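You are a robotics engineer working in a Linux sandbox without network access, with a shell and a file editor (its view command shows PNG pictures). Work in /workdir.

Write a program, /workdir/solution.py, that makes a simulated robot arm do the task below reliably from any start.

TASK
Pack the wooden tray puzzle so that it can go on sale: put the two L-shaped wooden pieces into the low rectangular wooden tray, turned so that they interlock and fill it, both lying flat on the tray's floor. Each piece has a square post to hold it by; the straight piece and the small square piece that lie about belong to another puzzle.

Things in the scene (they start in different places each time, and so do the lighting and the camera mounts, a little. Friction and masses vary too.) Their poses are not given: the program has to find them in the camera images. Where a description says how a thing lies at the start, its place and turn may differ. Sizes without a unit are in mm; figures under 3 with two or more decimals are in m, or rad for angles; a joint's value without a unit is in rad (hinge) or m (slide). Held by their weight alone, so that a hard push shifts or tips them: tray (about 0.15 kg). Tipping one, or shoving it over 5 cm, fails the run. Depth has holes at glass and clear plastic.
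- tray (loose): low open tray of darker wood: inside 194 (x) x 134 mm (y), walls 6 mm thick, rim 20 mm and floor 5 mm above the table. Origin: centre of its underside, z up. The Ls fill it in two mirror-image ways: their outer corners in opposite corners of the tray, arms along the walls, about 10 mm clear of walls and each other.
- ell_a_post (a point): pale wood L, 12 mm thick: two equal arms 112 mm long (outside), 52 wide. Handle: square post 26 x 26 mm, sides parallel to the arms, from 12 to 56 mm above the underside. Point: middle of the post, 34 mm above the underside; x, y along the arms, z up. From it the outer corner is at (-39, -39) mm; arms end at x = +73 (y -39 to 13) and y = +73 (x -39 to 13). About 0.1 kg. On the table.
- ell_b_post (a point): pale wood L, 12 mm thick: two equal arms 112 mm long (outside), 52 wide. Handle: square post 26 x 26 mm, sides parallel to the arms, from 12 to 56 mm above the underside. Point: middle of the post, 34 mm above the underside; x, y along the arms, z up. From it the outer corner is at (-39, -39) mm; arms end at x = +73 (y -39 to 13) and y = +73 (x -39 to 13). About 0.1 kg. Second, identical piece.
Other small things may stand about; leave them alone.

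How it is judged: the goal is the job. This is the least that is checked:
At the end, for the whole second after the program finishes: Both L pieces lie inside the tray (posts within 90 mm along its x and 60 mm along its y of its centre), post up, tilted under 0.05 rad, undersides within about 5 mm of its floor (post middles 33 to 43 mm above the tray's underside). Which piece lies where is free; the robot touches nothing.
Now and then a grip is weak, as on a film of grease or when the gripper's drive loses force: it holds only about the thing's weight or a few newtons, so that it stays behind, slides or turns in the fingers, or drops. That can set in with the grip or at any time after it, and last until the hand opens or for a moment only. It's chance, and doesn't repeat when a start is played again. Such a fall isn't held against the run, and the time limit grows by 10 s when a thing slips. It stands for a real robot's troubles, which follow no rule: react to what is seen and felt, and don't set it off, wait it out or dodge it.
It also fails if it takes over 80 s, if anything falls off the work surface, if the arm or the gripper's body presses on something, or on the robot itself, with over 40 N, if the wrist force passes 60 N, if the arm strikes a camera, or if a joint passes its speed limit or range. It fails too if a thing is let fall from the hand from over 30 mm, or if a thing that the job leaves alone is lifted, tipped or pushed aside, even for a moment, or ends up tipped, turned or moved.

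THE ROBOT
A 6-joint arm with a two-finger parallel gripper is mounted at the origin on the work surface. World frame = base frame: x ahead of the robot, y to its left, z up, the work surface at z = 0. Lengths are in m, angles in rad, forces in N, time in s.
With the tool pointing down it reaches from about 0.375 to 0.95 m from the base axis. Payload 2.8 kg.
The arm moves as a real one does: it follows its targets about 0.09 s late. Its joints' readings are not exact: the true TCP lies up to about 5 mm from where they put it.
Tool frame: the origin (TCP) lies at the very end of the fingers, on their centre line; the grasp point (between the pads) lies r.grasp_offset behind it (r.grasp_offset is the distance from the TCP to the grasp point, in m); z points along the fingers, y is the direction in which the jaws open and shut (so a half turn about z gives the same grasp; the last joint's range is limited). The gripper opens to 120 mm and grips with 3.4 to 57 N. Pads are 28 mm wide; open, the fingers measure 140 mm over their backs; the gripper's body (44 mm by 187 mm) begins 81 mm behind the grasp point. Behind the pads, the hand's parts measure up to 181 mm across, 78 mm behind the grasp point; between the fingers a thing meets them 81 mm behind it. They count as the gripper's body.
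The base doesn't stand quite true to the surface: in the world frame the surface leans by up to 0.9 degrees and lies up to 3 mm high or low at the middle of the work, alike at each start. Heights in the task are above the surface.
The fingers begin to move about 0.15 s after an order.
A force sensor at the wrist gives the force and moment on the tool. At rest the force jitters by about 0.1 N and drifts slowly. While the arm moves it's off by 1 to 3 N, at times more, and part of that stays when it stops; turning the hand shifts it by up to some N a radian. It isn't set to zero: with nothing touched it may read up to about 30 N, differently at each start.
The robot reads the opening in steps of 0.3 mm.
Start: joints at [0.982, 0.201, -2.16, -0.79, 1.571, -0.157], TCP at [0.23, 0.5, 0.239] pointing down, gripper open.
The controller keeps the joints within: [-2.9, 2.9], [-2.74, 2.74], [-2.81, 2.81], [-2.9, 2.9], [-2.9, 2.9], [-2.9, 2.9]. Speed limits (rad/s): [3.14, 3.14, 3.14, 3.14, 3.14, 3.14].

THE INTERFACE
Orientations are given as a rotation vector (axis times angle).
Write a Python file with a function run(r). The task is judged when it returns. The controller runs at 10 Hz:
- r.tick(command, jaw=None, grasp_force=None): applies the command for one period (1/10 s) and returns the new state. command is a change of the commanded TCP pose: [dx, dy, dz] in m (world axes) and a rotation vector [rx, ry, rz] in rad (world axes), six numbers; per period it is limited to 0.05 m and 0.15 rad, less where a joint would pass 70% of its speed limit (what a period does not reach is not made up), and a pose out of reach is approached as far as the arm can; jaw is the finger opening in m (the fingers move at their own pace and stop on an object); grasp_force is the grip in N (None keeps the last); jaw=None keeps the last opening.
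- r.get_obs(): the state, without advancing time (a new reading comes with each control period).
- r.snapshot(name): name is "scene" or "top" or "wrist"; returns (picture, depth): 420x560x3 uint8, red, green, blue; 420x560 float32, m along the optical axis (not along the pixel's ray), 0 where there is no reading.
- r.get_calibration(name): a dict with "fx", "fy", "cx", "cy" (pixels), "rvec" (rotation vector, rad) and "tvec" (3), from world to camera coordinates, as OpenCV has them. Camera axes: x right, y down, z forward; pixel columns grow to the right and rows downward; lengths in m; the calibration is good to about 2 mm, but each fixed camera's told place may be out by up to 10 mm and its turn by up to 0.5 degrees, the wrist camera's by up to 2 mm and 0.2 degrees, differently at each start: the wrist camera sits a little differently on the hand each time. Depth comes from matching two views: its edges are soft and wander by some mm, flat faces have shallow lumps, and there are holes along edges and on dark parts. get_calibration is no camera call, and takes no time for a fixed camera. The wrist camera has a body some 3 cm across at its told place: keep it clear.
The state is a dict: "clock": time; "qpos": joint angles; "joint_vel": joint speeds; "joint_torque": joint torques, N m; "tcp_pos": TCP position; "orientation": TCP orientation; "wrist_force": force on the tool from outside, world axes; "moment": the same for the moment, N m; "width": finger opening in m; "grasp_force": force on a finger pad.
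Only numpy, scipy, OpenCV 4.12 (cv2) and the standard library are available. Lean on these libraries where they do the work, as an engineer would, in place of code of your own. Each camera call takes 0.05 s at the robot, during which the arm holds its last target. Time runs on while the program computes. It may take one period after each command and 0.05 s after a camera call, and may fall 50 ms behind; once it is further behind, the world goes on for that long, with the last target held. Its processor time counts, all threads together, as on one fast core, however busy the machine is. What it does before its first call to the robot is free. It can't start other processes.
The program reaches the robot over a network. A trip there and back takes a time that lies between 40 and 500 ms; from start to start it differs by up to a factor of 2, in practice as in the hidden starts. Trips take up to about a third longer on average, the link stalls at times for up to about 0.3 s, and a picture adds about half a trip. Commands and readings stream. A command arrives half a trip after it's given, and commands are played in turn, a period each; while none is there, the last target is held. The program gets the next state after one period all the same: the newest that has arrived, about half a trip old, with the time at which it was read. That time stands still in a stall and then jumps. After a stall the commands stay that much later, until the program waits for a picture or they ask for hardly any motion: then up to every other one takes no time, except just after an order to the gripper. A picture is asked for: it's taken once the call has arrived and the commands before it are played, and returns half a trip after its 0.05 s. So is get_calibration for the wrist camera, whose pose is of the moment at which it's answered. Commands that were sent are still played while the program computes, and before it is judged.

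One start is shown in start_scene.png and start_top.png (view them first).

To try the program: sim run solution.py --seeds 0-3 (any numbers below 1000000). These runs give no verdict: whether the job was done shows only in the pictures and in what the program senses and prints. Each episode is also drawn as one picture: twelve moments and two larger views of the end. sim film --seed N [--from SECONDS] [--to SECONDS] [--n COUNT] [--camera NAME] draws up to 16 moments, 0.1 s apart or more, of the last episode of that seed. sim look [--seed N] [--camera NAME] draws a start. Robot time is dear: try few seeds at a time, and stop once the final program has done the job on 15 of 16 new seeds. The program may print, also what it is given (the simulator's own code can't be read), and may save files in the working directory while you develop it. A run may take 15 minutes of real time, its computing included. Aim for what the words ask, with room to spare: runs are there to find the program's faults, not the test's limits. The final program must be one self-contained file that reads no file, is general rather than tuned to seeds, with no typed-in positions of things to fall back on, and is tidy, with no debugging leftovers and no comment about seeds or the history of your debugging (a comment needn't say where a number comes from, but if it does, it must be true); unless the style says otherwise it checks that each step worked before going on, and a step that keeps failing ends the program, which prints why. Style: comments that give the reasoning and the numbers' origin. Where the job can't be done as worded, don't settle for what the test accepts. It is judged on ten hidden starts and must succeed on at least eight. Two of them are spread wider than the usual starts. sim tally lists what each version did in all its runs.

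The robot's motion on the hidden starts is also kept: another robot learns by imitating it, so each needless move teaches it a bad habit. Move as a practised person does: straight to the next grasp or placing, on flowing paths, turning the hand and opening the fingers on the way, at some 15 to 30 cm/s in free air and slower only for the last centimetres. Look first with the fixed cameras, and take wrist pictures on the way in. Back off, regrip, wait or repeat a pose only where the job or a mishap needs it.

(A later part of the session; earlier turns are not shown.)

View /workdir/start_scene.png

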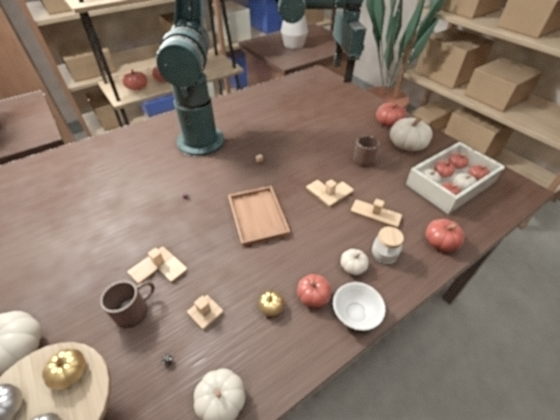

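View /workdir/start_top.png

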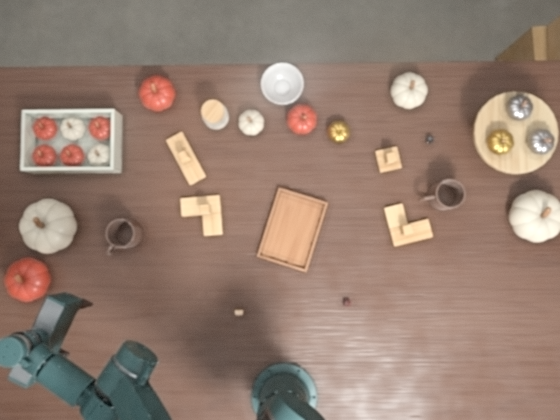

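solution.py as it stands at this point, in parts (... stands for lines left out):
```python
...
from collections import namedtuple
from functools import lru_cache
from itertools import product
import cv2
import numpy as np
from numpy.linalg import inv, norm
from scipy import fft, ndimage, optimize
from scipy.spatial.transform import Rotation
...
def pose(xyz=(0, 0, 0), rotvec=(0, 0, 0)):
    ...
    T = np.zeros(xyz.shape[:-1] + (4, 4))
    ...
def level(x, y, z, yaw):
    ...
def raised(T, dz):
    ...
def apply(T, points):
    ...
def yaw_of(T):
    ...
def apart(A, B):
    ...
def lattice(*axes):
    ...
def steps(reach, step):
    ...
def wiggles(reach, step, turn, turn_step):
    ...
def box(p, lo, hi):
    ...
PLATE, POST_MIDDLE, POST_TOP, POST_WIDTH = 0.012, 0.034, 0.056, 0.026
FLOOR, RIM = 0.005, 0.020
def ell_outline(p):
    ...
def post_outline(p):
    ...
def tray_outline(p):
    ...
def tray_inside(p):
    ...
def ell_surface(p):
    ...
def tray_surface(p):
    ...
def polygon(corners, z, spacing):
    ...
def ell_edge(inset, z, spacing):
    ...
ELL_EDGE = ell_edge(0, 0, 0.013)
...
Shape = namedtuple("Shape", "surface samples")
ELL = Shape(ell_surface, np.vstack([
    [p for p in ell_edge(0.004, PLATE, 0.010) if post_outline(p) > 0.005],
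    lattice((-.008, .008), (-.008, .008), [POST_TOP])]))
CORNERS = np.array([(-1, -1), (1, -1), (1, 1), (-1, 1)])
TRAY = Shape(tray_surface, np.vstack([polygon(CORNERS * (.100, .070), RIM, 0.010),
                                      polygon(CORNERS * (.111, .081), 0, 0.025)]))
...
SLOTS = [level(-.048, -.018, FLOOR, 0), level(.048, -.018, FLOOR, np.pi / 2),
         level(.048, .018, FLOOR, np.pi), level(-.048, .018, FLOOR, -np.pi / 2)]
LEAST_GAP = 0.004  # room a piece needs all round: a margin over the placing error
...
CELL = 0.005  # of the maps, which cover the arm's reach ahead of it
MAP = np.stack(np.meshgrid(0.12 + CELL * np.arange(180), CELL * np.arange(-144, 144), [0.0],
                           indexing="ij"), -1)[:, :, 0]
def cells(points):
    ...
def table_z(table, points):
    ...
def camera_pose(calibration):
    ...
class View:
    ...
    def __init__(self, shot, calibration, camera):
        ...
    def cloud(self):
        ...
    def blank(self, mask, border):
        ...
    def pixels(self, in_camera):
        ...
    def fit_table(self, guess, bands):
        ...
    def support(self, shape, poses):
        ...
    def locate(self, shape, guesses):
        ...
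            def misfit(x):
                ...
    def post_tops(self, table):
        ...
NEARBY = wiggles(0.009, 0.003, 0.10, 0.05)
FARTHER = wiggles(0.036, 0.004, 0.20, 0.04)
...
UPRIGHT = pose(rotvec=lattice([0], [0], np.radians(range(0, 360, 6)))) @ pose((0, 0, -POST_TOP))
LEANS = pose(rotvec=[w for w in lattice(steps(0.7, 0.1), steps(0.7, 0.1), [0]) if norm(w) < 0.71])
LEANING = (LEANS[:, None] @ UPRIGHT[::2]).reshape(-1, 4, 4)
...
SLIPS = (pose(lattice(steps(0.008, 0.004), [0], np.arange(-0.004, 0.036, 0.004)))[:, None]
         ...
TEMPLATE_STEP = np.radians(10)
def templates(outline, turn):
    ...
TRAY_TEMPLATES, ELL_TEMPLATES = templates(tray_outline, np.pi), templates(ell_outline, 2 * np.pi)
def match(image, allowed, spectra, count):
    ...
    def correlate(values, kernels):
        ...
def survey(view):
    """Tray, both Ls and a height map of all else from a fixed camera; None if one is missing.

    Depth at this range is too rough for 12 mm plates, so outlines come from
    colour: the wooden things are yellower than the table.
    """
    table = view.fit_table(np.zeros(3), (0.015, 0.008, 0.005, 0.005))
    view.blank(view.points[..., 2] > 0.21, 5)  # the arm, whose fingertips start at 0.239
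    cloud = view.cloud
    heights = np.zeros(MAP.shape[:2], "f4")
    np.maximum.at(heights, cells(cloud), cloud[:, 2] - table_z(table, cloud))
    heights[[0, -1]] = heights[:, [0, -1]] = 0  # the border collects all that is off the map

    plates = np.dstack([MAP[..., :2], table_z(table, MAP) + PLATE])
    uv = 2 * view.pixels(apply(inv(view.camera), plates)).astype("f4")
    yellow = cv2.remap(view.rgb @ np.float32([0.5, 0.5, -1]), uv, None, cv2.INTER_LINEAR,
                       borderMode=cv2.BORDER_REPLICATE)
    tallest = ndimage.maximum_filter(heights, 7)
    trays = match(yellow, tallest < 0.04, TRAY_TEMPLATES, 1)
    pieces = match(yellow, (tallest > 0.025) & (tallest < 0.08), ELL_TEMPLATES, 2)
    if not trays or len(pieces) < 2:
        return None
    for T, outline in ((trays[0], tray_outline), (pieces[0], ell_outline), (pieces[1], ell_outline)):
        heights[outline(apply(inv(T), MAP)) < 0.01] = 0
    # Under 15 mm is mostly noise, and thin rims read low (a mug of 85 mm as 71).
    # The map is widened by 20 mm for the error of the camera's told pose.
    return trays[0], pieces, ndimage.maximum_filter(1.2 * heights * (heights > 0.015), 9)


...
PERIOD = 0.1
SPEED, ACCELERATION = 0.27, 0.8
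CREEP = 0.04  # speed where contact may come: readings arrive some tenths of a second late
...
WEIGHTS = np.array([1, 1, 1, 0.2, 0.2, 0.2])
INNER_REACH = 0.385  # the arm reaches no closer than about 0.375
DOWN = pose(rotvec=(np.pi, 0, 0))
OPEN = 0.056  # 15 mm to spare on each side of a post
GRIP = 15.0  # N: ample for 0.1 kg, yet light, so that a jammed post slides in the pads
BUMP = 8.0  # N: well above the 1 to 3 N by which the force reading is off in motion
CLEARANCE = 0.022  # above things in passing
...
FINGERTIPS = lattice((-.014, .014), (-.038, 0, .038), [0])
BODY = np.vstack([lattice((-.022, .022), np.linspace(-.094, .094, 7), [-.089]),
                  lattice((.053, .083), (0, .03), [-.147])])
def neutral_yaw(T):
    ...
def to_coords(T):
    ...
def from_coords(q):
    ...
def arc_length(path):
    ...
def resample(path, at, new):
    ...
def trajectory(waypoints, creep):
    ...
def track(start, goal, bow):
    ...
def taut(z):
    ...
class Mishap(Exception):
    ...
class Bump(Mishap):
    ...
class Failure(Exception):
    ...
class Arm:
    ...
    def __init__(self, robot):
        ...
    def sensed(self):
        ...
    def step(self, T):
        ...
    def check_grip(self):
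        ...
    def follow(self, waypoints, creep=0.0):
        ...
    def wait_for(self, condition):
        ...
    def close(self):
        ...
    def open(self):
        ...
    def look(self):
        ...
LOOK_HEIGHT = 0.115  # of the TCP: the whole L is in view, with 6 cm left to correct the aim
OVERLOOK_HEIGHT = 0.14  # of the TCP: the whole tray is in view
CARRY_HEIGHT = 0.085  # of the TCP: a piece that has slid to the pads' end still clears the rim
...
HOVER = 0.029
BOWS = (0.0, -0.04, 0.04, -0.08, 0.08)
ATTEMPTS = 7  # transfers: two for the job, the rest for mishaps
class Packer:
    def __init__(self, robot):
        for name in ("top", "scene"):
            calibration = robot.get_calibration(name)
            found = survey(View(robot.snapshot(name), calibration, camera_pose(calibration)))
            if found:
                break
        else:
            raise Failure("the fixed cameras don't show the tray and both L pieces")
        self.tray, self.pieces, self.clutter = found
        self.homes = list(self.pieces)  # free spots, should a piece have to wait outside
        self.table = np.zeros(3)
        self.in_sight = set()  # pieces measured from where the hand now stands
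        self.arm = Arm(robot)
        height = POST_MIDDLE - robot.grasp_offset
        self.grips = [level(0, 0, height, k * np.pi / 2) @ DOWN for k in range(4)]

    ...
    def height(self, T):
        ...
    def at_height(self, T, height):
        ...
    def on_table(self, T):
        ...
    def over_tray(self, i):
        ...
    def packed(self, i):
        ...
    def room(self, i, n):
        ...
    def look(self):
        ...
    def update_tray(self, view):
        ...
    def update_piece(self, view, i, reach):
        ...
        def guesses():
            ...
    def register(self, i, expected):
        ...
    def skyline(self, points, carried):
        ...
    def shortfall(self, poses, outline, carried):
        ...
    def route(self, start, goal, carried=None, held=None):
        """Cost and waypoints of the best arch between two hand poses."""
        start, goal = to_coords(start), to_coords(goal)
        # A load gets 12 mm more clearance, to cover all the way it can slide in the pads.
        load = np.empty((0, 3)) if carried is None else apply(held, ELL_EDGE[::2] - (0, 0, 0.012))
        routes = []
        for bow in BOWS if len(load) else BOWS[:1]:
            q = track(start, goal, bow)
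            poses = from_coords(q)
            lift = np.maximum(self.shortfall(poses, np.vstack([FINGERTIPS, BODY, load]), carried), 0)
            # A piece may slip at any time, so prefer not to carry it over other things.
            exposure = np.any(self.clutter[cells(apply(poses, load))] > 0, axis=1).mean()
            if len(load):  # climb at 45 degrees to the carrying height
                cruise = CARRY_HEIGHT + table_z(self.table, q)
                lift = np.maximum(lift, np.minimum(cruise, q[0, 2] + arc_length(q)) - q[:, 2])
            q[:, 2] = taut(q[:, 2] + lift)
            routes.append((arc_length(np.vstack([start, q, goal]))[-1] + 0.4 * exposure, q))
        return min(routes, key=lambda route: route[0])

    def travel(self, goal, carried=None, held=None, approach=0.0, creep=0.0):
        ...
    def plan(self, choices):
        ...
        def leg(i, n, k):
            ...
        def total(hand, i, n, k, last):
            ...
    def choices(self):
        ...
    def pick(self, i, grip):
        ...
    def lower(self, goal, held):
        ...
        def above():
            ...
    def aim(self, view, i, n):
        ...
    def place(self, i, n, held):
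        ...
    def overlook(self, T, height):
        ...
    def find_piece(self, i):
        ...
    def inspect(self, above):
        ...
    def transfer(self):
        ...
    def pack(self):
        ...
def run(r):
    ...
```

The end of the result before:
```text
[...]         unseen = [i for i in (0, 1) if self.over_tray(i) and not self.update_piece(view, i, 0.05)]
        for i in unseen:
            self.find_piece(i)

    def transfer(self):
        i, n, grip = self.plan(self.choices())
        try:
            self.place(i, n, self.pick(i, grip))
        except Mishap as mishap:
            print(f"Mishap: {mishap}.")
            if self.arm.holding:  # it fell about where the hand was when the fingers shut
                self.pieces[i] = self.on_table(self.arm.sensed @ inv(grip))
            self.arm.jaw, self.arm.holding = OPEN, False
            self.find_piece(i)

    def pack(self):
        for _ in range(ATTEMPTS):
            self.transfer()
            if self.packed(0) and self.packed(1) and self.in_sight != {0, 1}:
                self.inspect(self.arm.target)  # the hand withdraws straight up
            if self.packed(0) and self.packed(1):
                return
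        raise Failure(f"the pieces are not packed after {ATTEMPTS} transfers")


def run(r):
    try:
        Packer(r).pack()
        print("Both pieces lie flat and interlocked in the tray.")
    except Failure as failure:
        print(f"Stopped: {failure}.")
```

```bash
cd /workdir; python3 - <<'E'
s=open('solution.py').read()
def rep(a,b):
    global s
    assert s.count(a)==1,a
    s=s.replace(a,b)
rep("for T, outline in ((trays[0], tray_outline), (pieces[0], ell_outline), (pieces[1], ell_outline)):","for T, outline in zip(trays + pieces, (tray_outline, ell_outline, ell_outline)):")
rep("self.shortfall(poses, np.vstack([FINGERTIPS, BODY, load]), carried)","self.shortfall(poses, outline, carried)")
rep("        routes = []\n","        outline = np.vstack([FINGERTIPS, BODY, load])\n        routes = []\n")
rep("        height = POST_MIDDLE - robot.grasp_offset\n","        # The TCP in a piece's frame, for the four ways to hold the post at its middle.\n        height = POST_MIDDLE - robot.grasp_offset\n")
open('solution.py','w').write(s)
E
md5sum solution.py; for s in 200 207 213 232 100-103; do sim run solution.py --seeds $s; done
```

```text
a85e1b4e04379db1d30a0c7026068405  solution.py
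seed 200: ran (18.67 s, 0.35 s of it while the program computed)
  peaks (forces smoothed over 0.04 s; joint_speed as a share of its limit): {'wrist_N': 3.49, 'joint_speed': 0.27}
  printed:
    Both pieces lie flat and interlocked in the tray.
seed 200 drawn, picture: /workdir/pics/film_22_200.png
1 run
seed 207: ran (19.97 s, 0.31 s of it while the program computed)
  peaks (forces smoothed over 0.04 s; joint_speed as a share of its limit): {'wrist_N': 5.19, 'joint_speed': 0.31}
  printed:
    Both pieces lie flat and interlocked in the tray.
seed 207 drawn, picture: /workdir/pics/film_23_207.png
1 run
seed 213: ran (18.35 s, 0.33 s of it while the program computed)
  peaks (forces smoothed over 0.04 s; joint_speed as a share of its limit): {'wrist_N': 3.12, 'joint_speed': 0.36}
  printed:
    Both pieces lie flat and interlocked in the tray.
seed 213 drawn, picture: /workdir/pics/film_24_213.png
1 run
seed 232: ran (19.86 s, 0.34 s of it while the program computed)
  peaks (forces smoothed over 0.04 s; joint_speed as a share of its limit): {'wrist_N': 5.62, 'joint_speed': 0.44}
  printed:
    Both pieces lie flat and interlocked in the tray.
seed 232 drawn, picture: /workdir/pics/film_25_232.png
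1 run
seed 100: ran (22.62 s, 0.34 s of it while the program computed)
  peaks (forces smoothed over 0.04 s; joint_speed as a share of its limit): {'wrist_N': 3.31, 'joint_speed': 0.35}
  printed:
    Mishap: the piece slipped out of the fingers.
    Both pieces lie flat and interlocked in the tray.
seed 101: ran (19.02 s, 0.34 s of it while the program computed)
  peaks (forces smoothed over 0.04 s; joint_speed as a share of its limit): {'wrist_N': 7.9, 'joint_speed': 0.31}
  printed:
    Both pieces lie flat and interlocked in the tray.
seed 102: ran (19.34 s, 0.35 s of it while the program computed)
  peaks (forces smoothed over 0.04 s; joint_speed as a share of its limit): {'wrist_N': 2.5, 'joint_speed': 0.37}
  printed:
    Both pieces lie flat and interlocked in the tray.
seed 103: ran (20.32 s, 0.37 s of it while the program computed)
  peaks (forces smoothed over 0.04 s; joint_speed as a share of its limit): {'wrist_N': 3.06, 'joint_speed': 0.31}
  printed:
    Both pieces lie flat and interlocked in the tray.
seed 100 drawn, picture: /workdir/pics/film_29_100.png
seed 101 drawn, picture: /workdir/pics/film_29_101.png
seed 102 drawn, picture: /workdir/pics/film_29_102.png
seed 103 drawn, picture: /workdir/pics/film_29_103.png
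4 run
```

```bash
cd /workdir; sim run solution.py --seeds 104-111
python3 - <<'E'
import cv2,glob,numpy as np
W=[];D=[]
for s in [200,207,213,232]+list(range(100,112)):
    im=cv2.imread(glob.glob('pics/film_*_%d.png'%s)[0])
    w=cv2.resize(im[675:,:600],(400,300),interpolation=cv2.INTER_AREA);cv2.putText(w,str(s),(5,40),0,.8,(0,255,255),2);W.append(w)
cv2.imwrite('d.png',np.vstack([np.hstack(W[i:i+4]) for i in range(0,16,4)]))
E
```

View /workdir/d.png

```text
seed 104: ran (19.1 s, 0.34 s of it while the program computed)
  peaks (forces smoothed over 0.04 s; joint_speed as a share of its limit): {'wrist_N': 2.74, 'joint_speed': 0.33}
  printed:
    Both pieces lie flat and interlocked in the tray.
seed 105: ran (18.98 s, 0.34 s of it while the program computed)
  peaks (forces smoothed over 0.04 s; joint_speed as a share of its limit): {'wrist_N': 5.29, 'joint_speed': 0.41}
  printed:
    Both pieces lie flat and interlocked in the tray.
seed 106: ran (21.27 s, 0.33 s of it while the program computed)
  peaks (forces smoothed over 0.04 s; joint_speed as a share of its limit): {'wrist_N': 3.15, 'joint_speed': 0.35}
  printed:
    Both pieces lie flat and interlocked in the tray.
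seed 107: ran (19.09 s, 0.35 s of it while the program computed)
  peaks (forces smoothed over 0.04 s; joint_speed as a share of its limit): {'wrist_N': 3.39, 'joint_speed': 0.38}
  printed:
    Both pieces lie flat and interlocked in the tray.
seed 108: ran (22.78 s, 0.33 s of it while the program computed)
  peaks (forces smoothed over 0.04 s; joint_speed as a share of its limit): {'wrist_N': 2.85, 'joint_speed': 0.28}
  printed:
    Both pieces lie flat and interlocked in the tray.
seed 109: ran (19.69 s, 0.31 s of it while the program computed)
  peaks (forces smoothed over 0.04 s; joint_speed as a share of its limit): {'wrist_N': 3.07, 'joint_speed': 0.38}
  printed:
    Both pieces lie flat and interlocked in the tray.
seed 110: ran (21.1 s, 0.32 s of it while the program computed)
  peaks (forces smoothed over 0.04 s; joint_speed as a share of its limit): {'wrist_N': 2.4, 'joint_speed': 0.44}
  printed:
    Both pieces lie flat and interlocked in the tray.
seed 111: ran (19.45 s, 0.31 s of it while the program computed)
  peaks (forces smoothed over 0.04 s; joint_speed as a share of its limit): {'wrist_N': 11.94, 'joint_speed': 0.38}
  printed:
    Both pieces lie flat and interlocked in the tray.
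seed 104 drawn, picture: /workdir/pics/film_37_104.png
seed 105 drawn, picture: /workdir/pics/film_37_105.png
seed 106 drawn, picture: /workdir/pics/film_37_106.png
seed 107 drawn, picture: /workdir/pics/film_37_107.png
seed 108 drawn, picture: /workdir/pics/film_37_108.png
seed 109 drawn, picture: /workdir/pics/film_37_109.png
seed 110 drawn, picture: /workdir/pics/film_37_110.png
seed 111 drawn, picture: /workdir/pics/film_37_111.png
8 run
```

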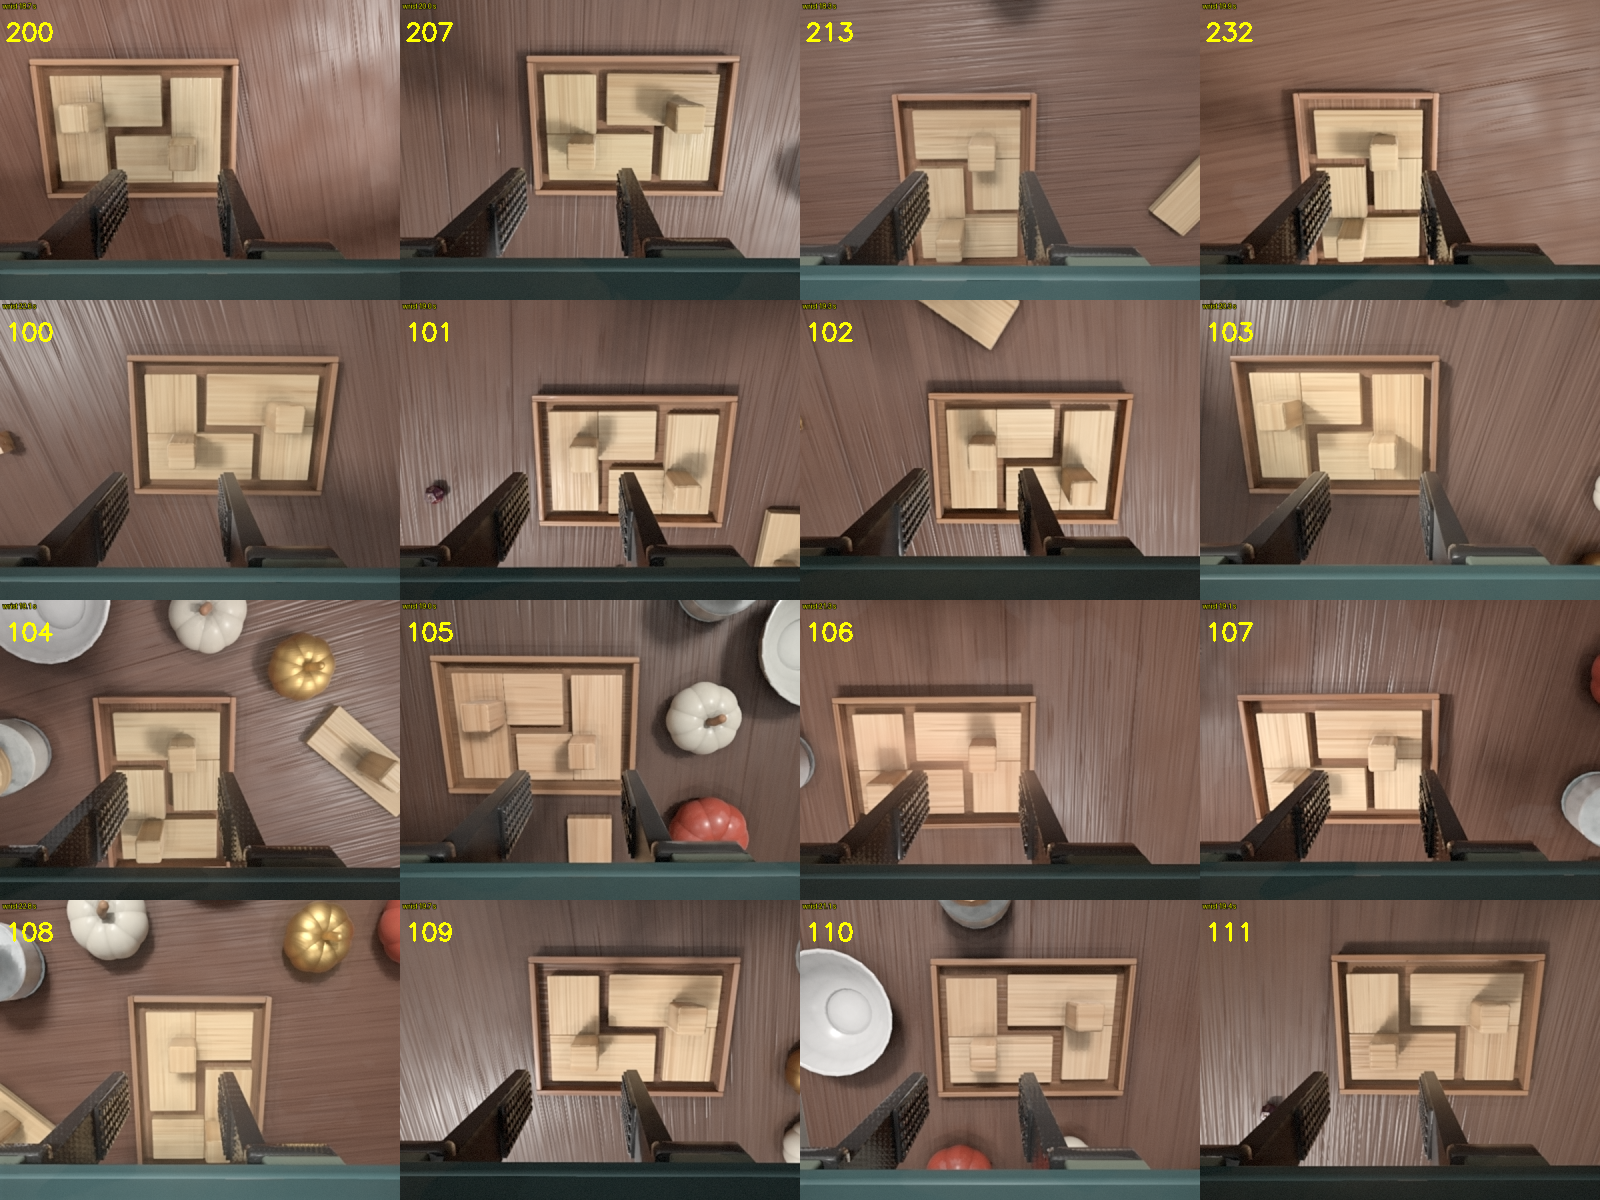

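```bash
cd /workdir; for s in $(seq 100 111); do p=$(sim look --seed $s --camera top | awk '{print $2}'); mv $p lk/$s.png; done
python3 - <<'E'
import cv2,glob,numpy as np
D=[]
for s in [200,207,213,232]+list(range(100,112)):
    e=cv2.resize(cv2.imread(glob.glob('pics/film_*_%d.png'%s)[0])[675:,600:],(560,420),interpolation=cv2.INTER_AREA);a=cv2.imread('lk/%d.png'%s)
    g=lambda x:cv2.GaussianBlur(cv2.cvtColor(x,6),(3,3),0)
    d=np.dstack([g(e),g(e),g(a)])[50:340,50:530].copy();cv2.putText(d,str(s),(5,20),0,.7,(0,255,255),2);D.append(d)
cv2.imwrite('d.png',np.vstack([np.hstack(D[i:i+4]) for i in range(0,16,4)]))
E
sim tally; md5sum solution.py
```

View /workdir/d.png

View /workdir/pics/film_29_100.png

```text
version 1, cap.py: 2 runs, on seeds 0-1; peak wrist force 0 N, highest fall 0 mm, largest shift of a thing to be left alone 0 mm
version 2, cap.py: 1 runs, on seeds 2; peak wrist force 2 N, highest fall 0 mm, largest shift of a thing to be left alone 0 mm
version 3, dev.py: 3 runs, on seeds 0-2; peak wrist force 32 N, highest fall 0 mm, largest shift of a thing to be left alone 0 mm
version 4, dev.py: 2 runs, on seeds 3-4; peak wrist force 22 N, highest fall 29 mm, largest shift of a thing to be left alone 0 mm
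version 5, dev.py: 2 runs, on seeds 5-6; peak wrist force 4 N, highest fall 24 mm, largest shift of a thing to be left alone 0 mm
version 6, dev.py: 1 runs, on seeds 7; peak wrist force 4 N, highest fall 0 mm, largest shift of a thing to be left alone 0 mm
version 7, dev.py: 2 runs, on seeds 3-4; peak wrist force 26 N, highest fall 0 mm, largest shift of a thing to be left alone 0 mm
version 8, dev.py: 1 runs, on seeds 8; peak wrist force 29 N, highest fall 14 mm, largest shift of a thing to be left alone 0 mm
version 9, dev.py: 1 runs, on seeds 3; peak wrist force 25 N, highest fall 0 mm, largest shift of a thing to be left alone 0 mm
version 10, dev.py: 6 runs, on seeds 10-15; peak wrist force 8 N, highest fall 0 mm, largest shift of a thing to be left alone 0 mm
version 11, solution.py as it stands: 16 runs, on seeds 100-111,200,207,213,232; peak wrist force 12 N, highest fall 0 mm, largest shift of a thing to be left alone 0 mm
a85e1b4e04379db1d30a0c7026068405  solution.py
```

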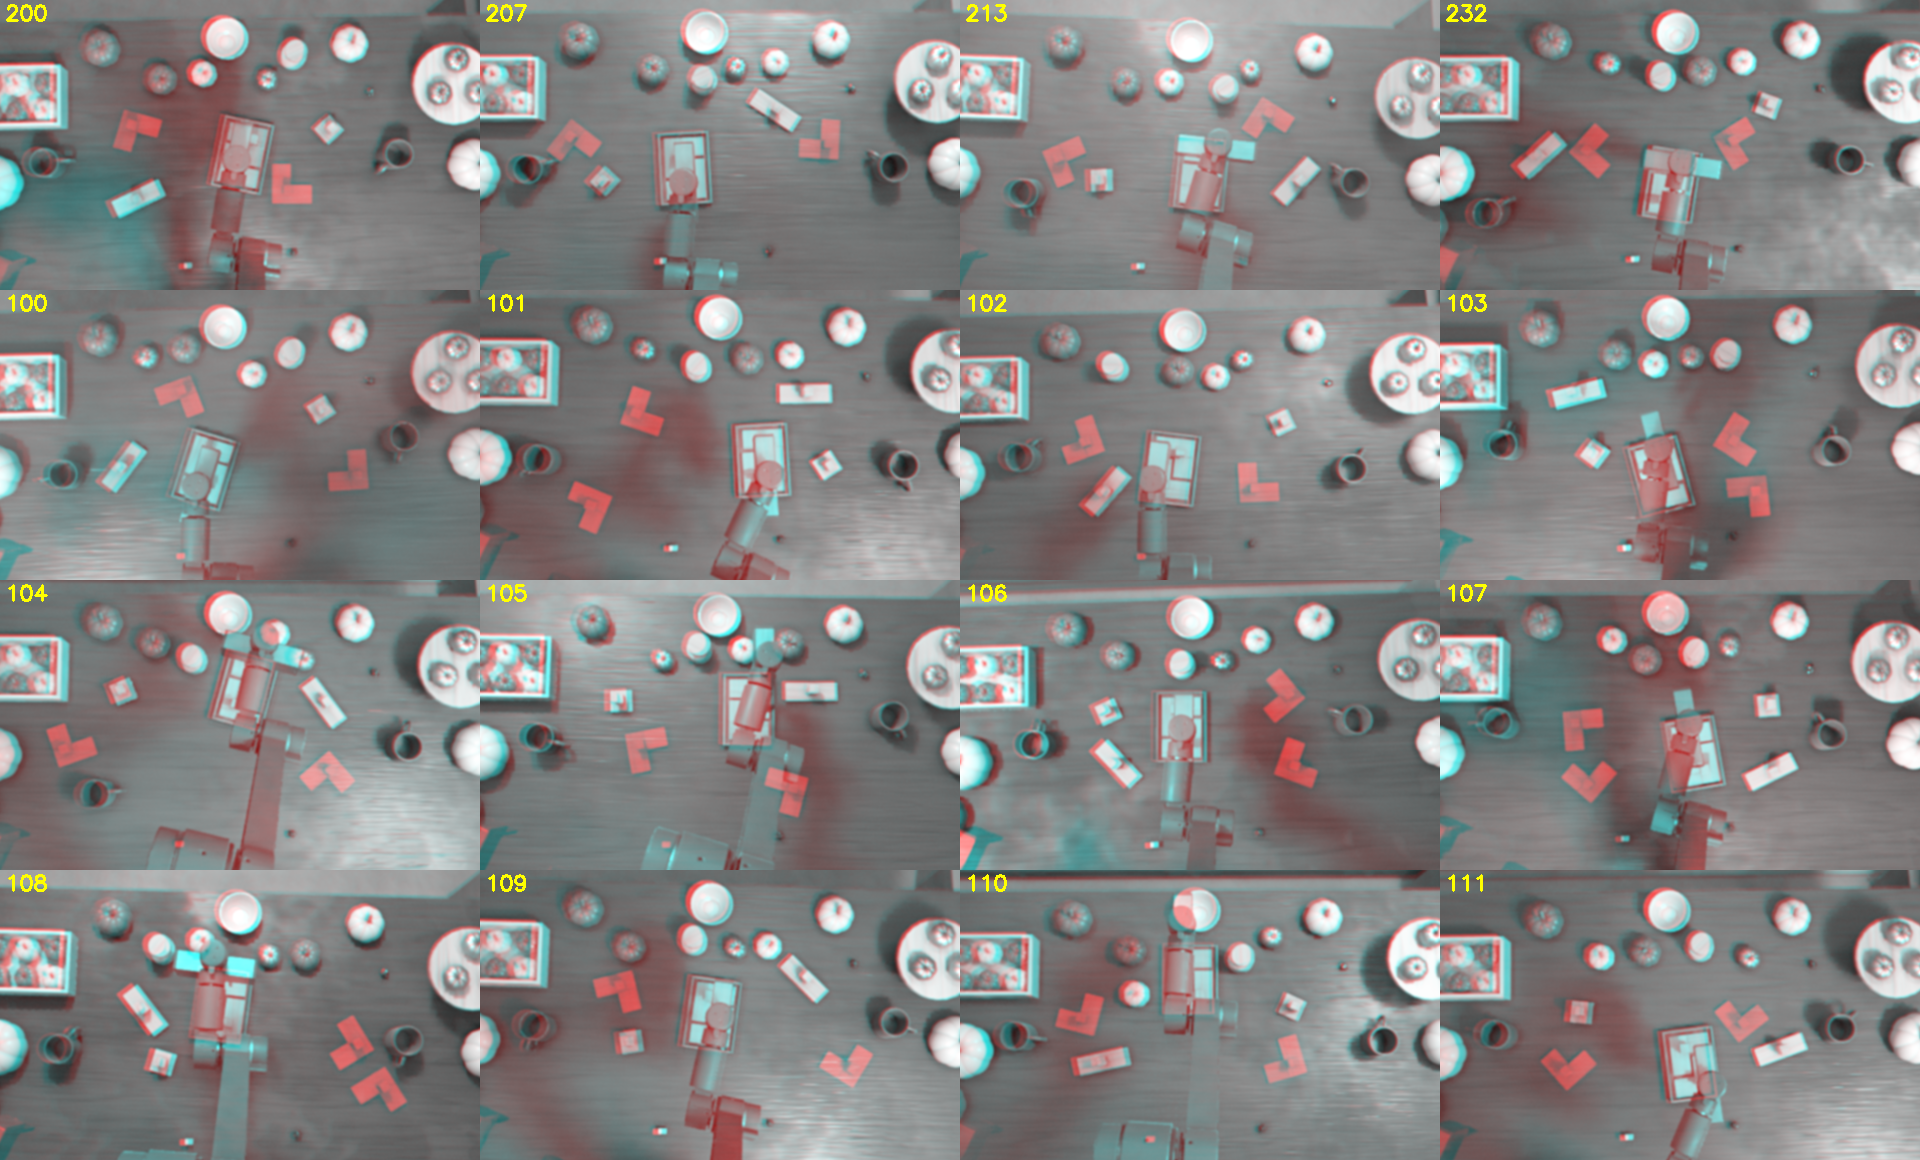

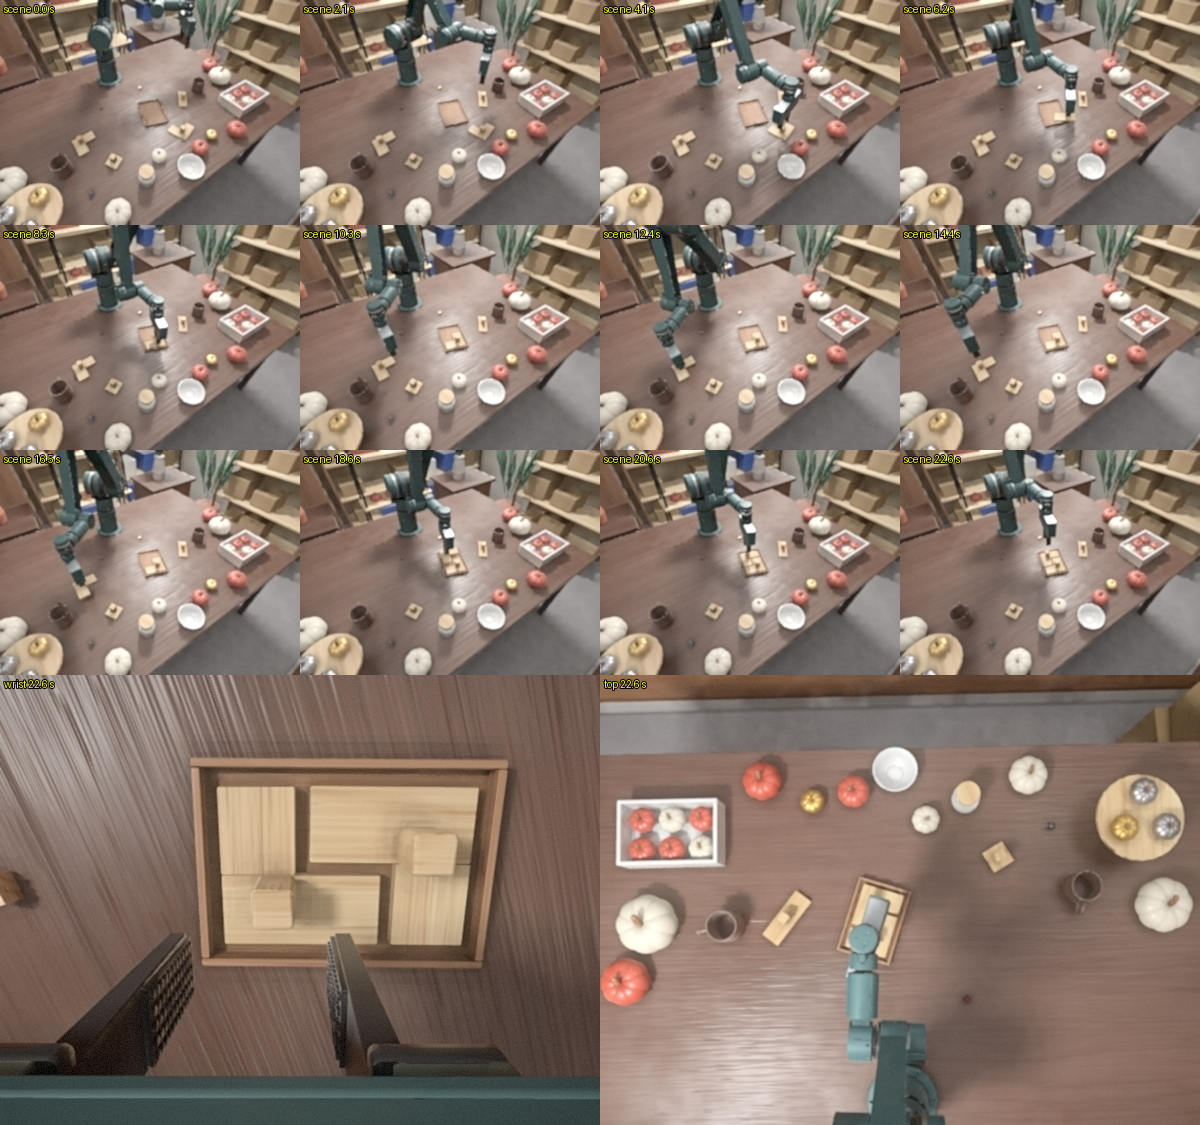

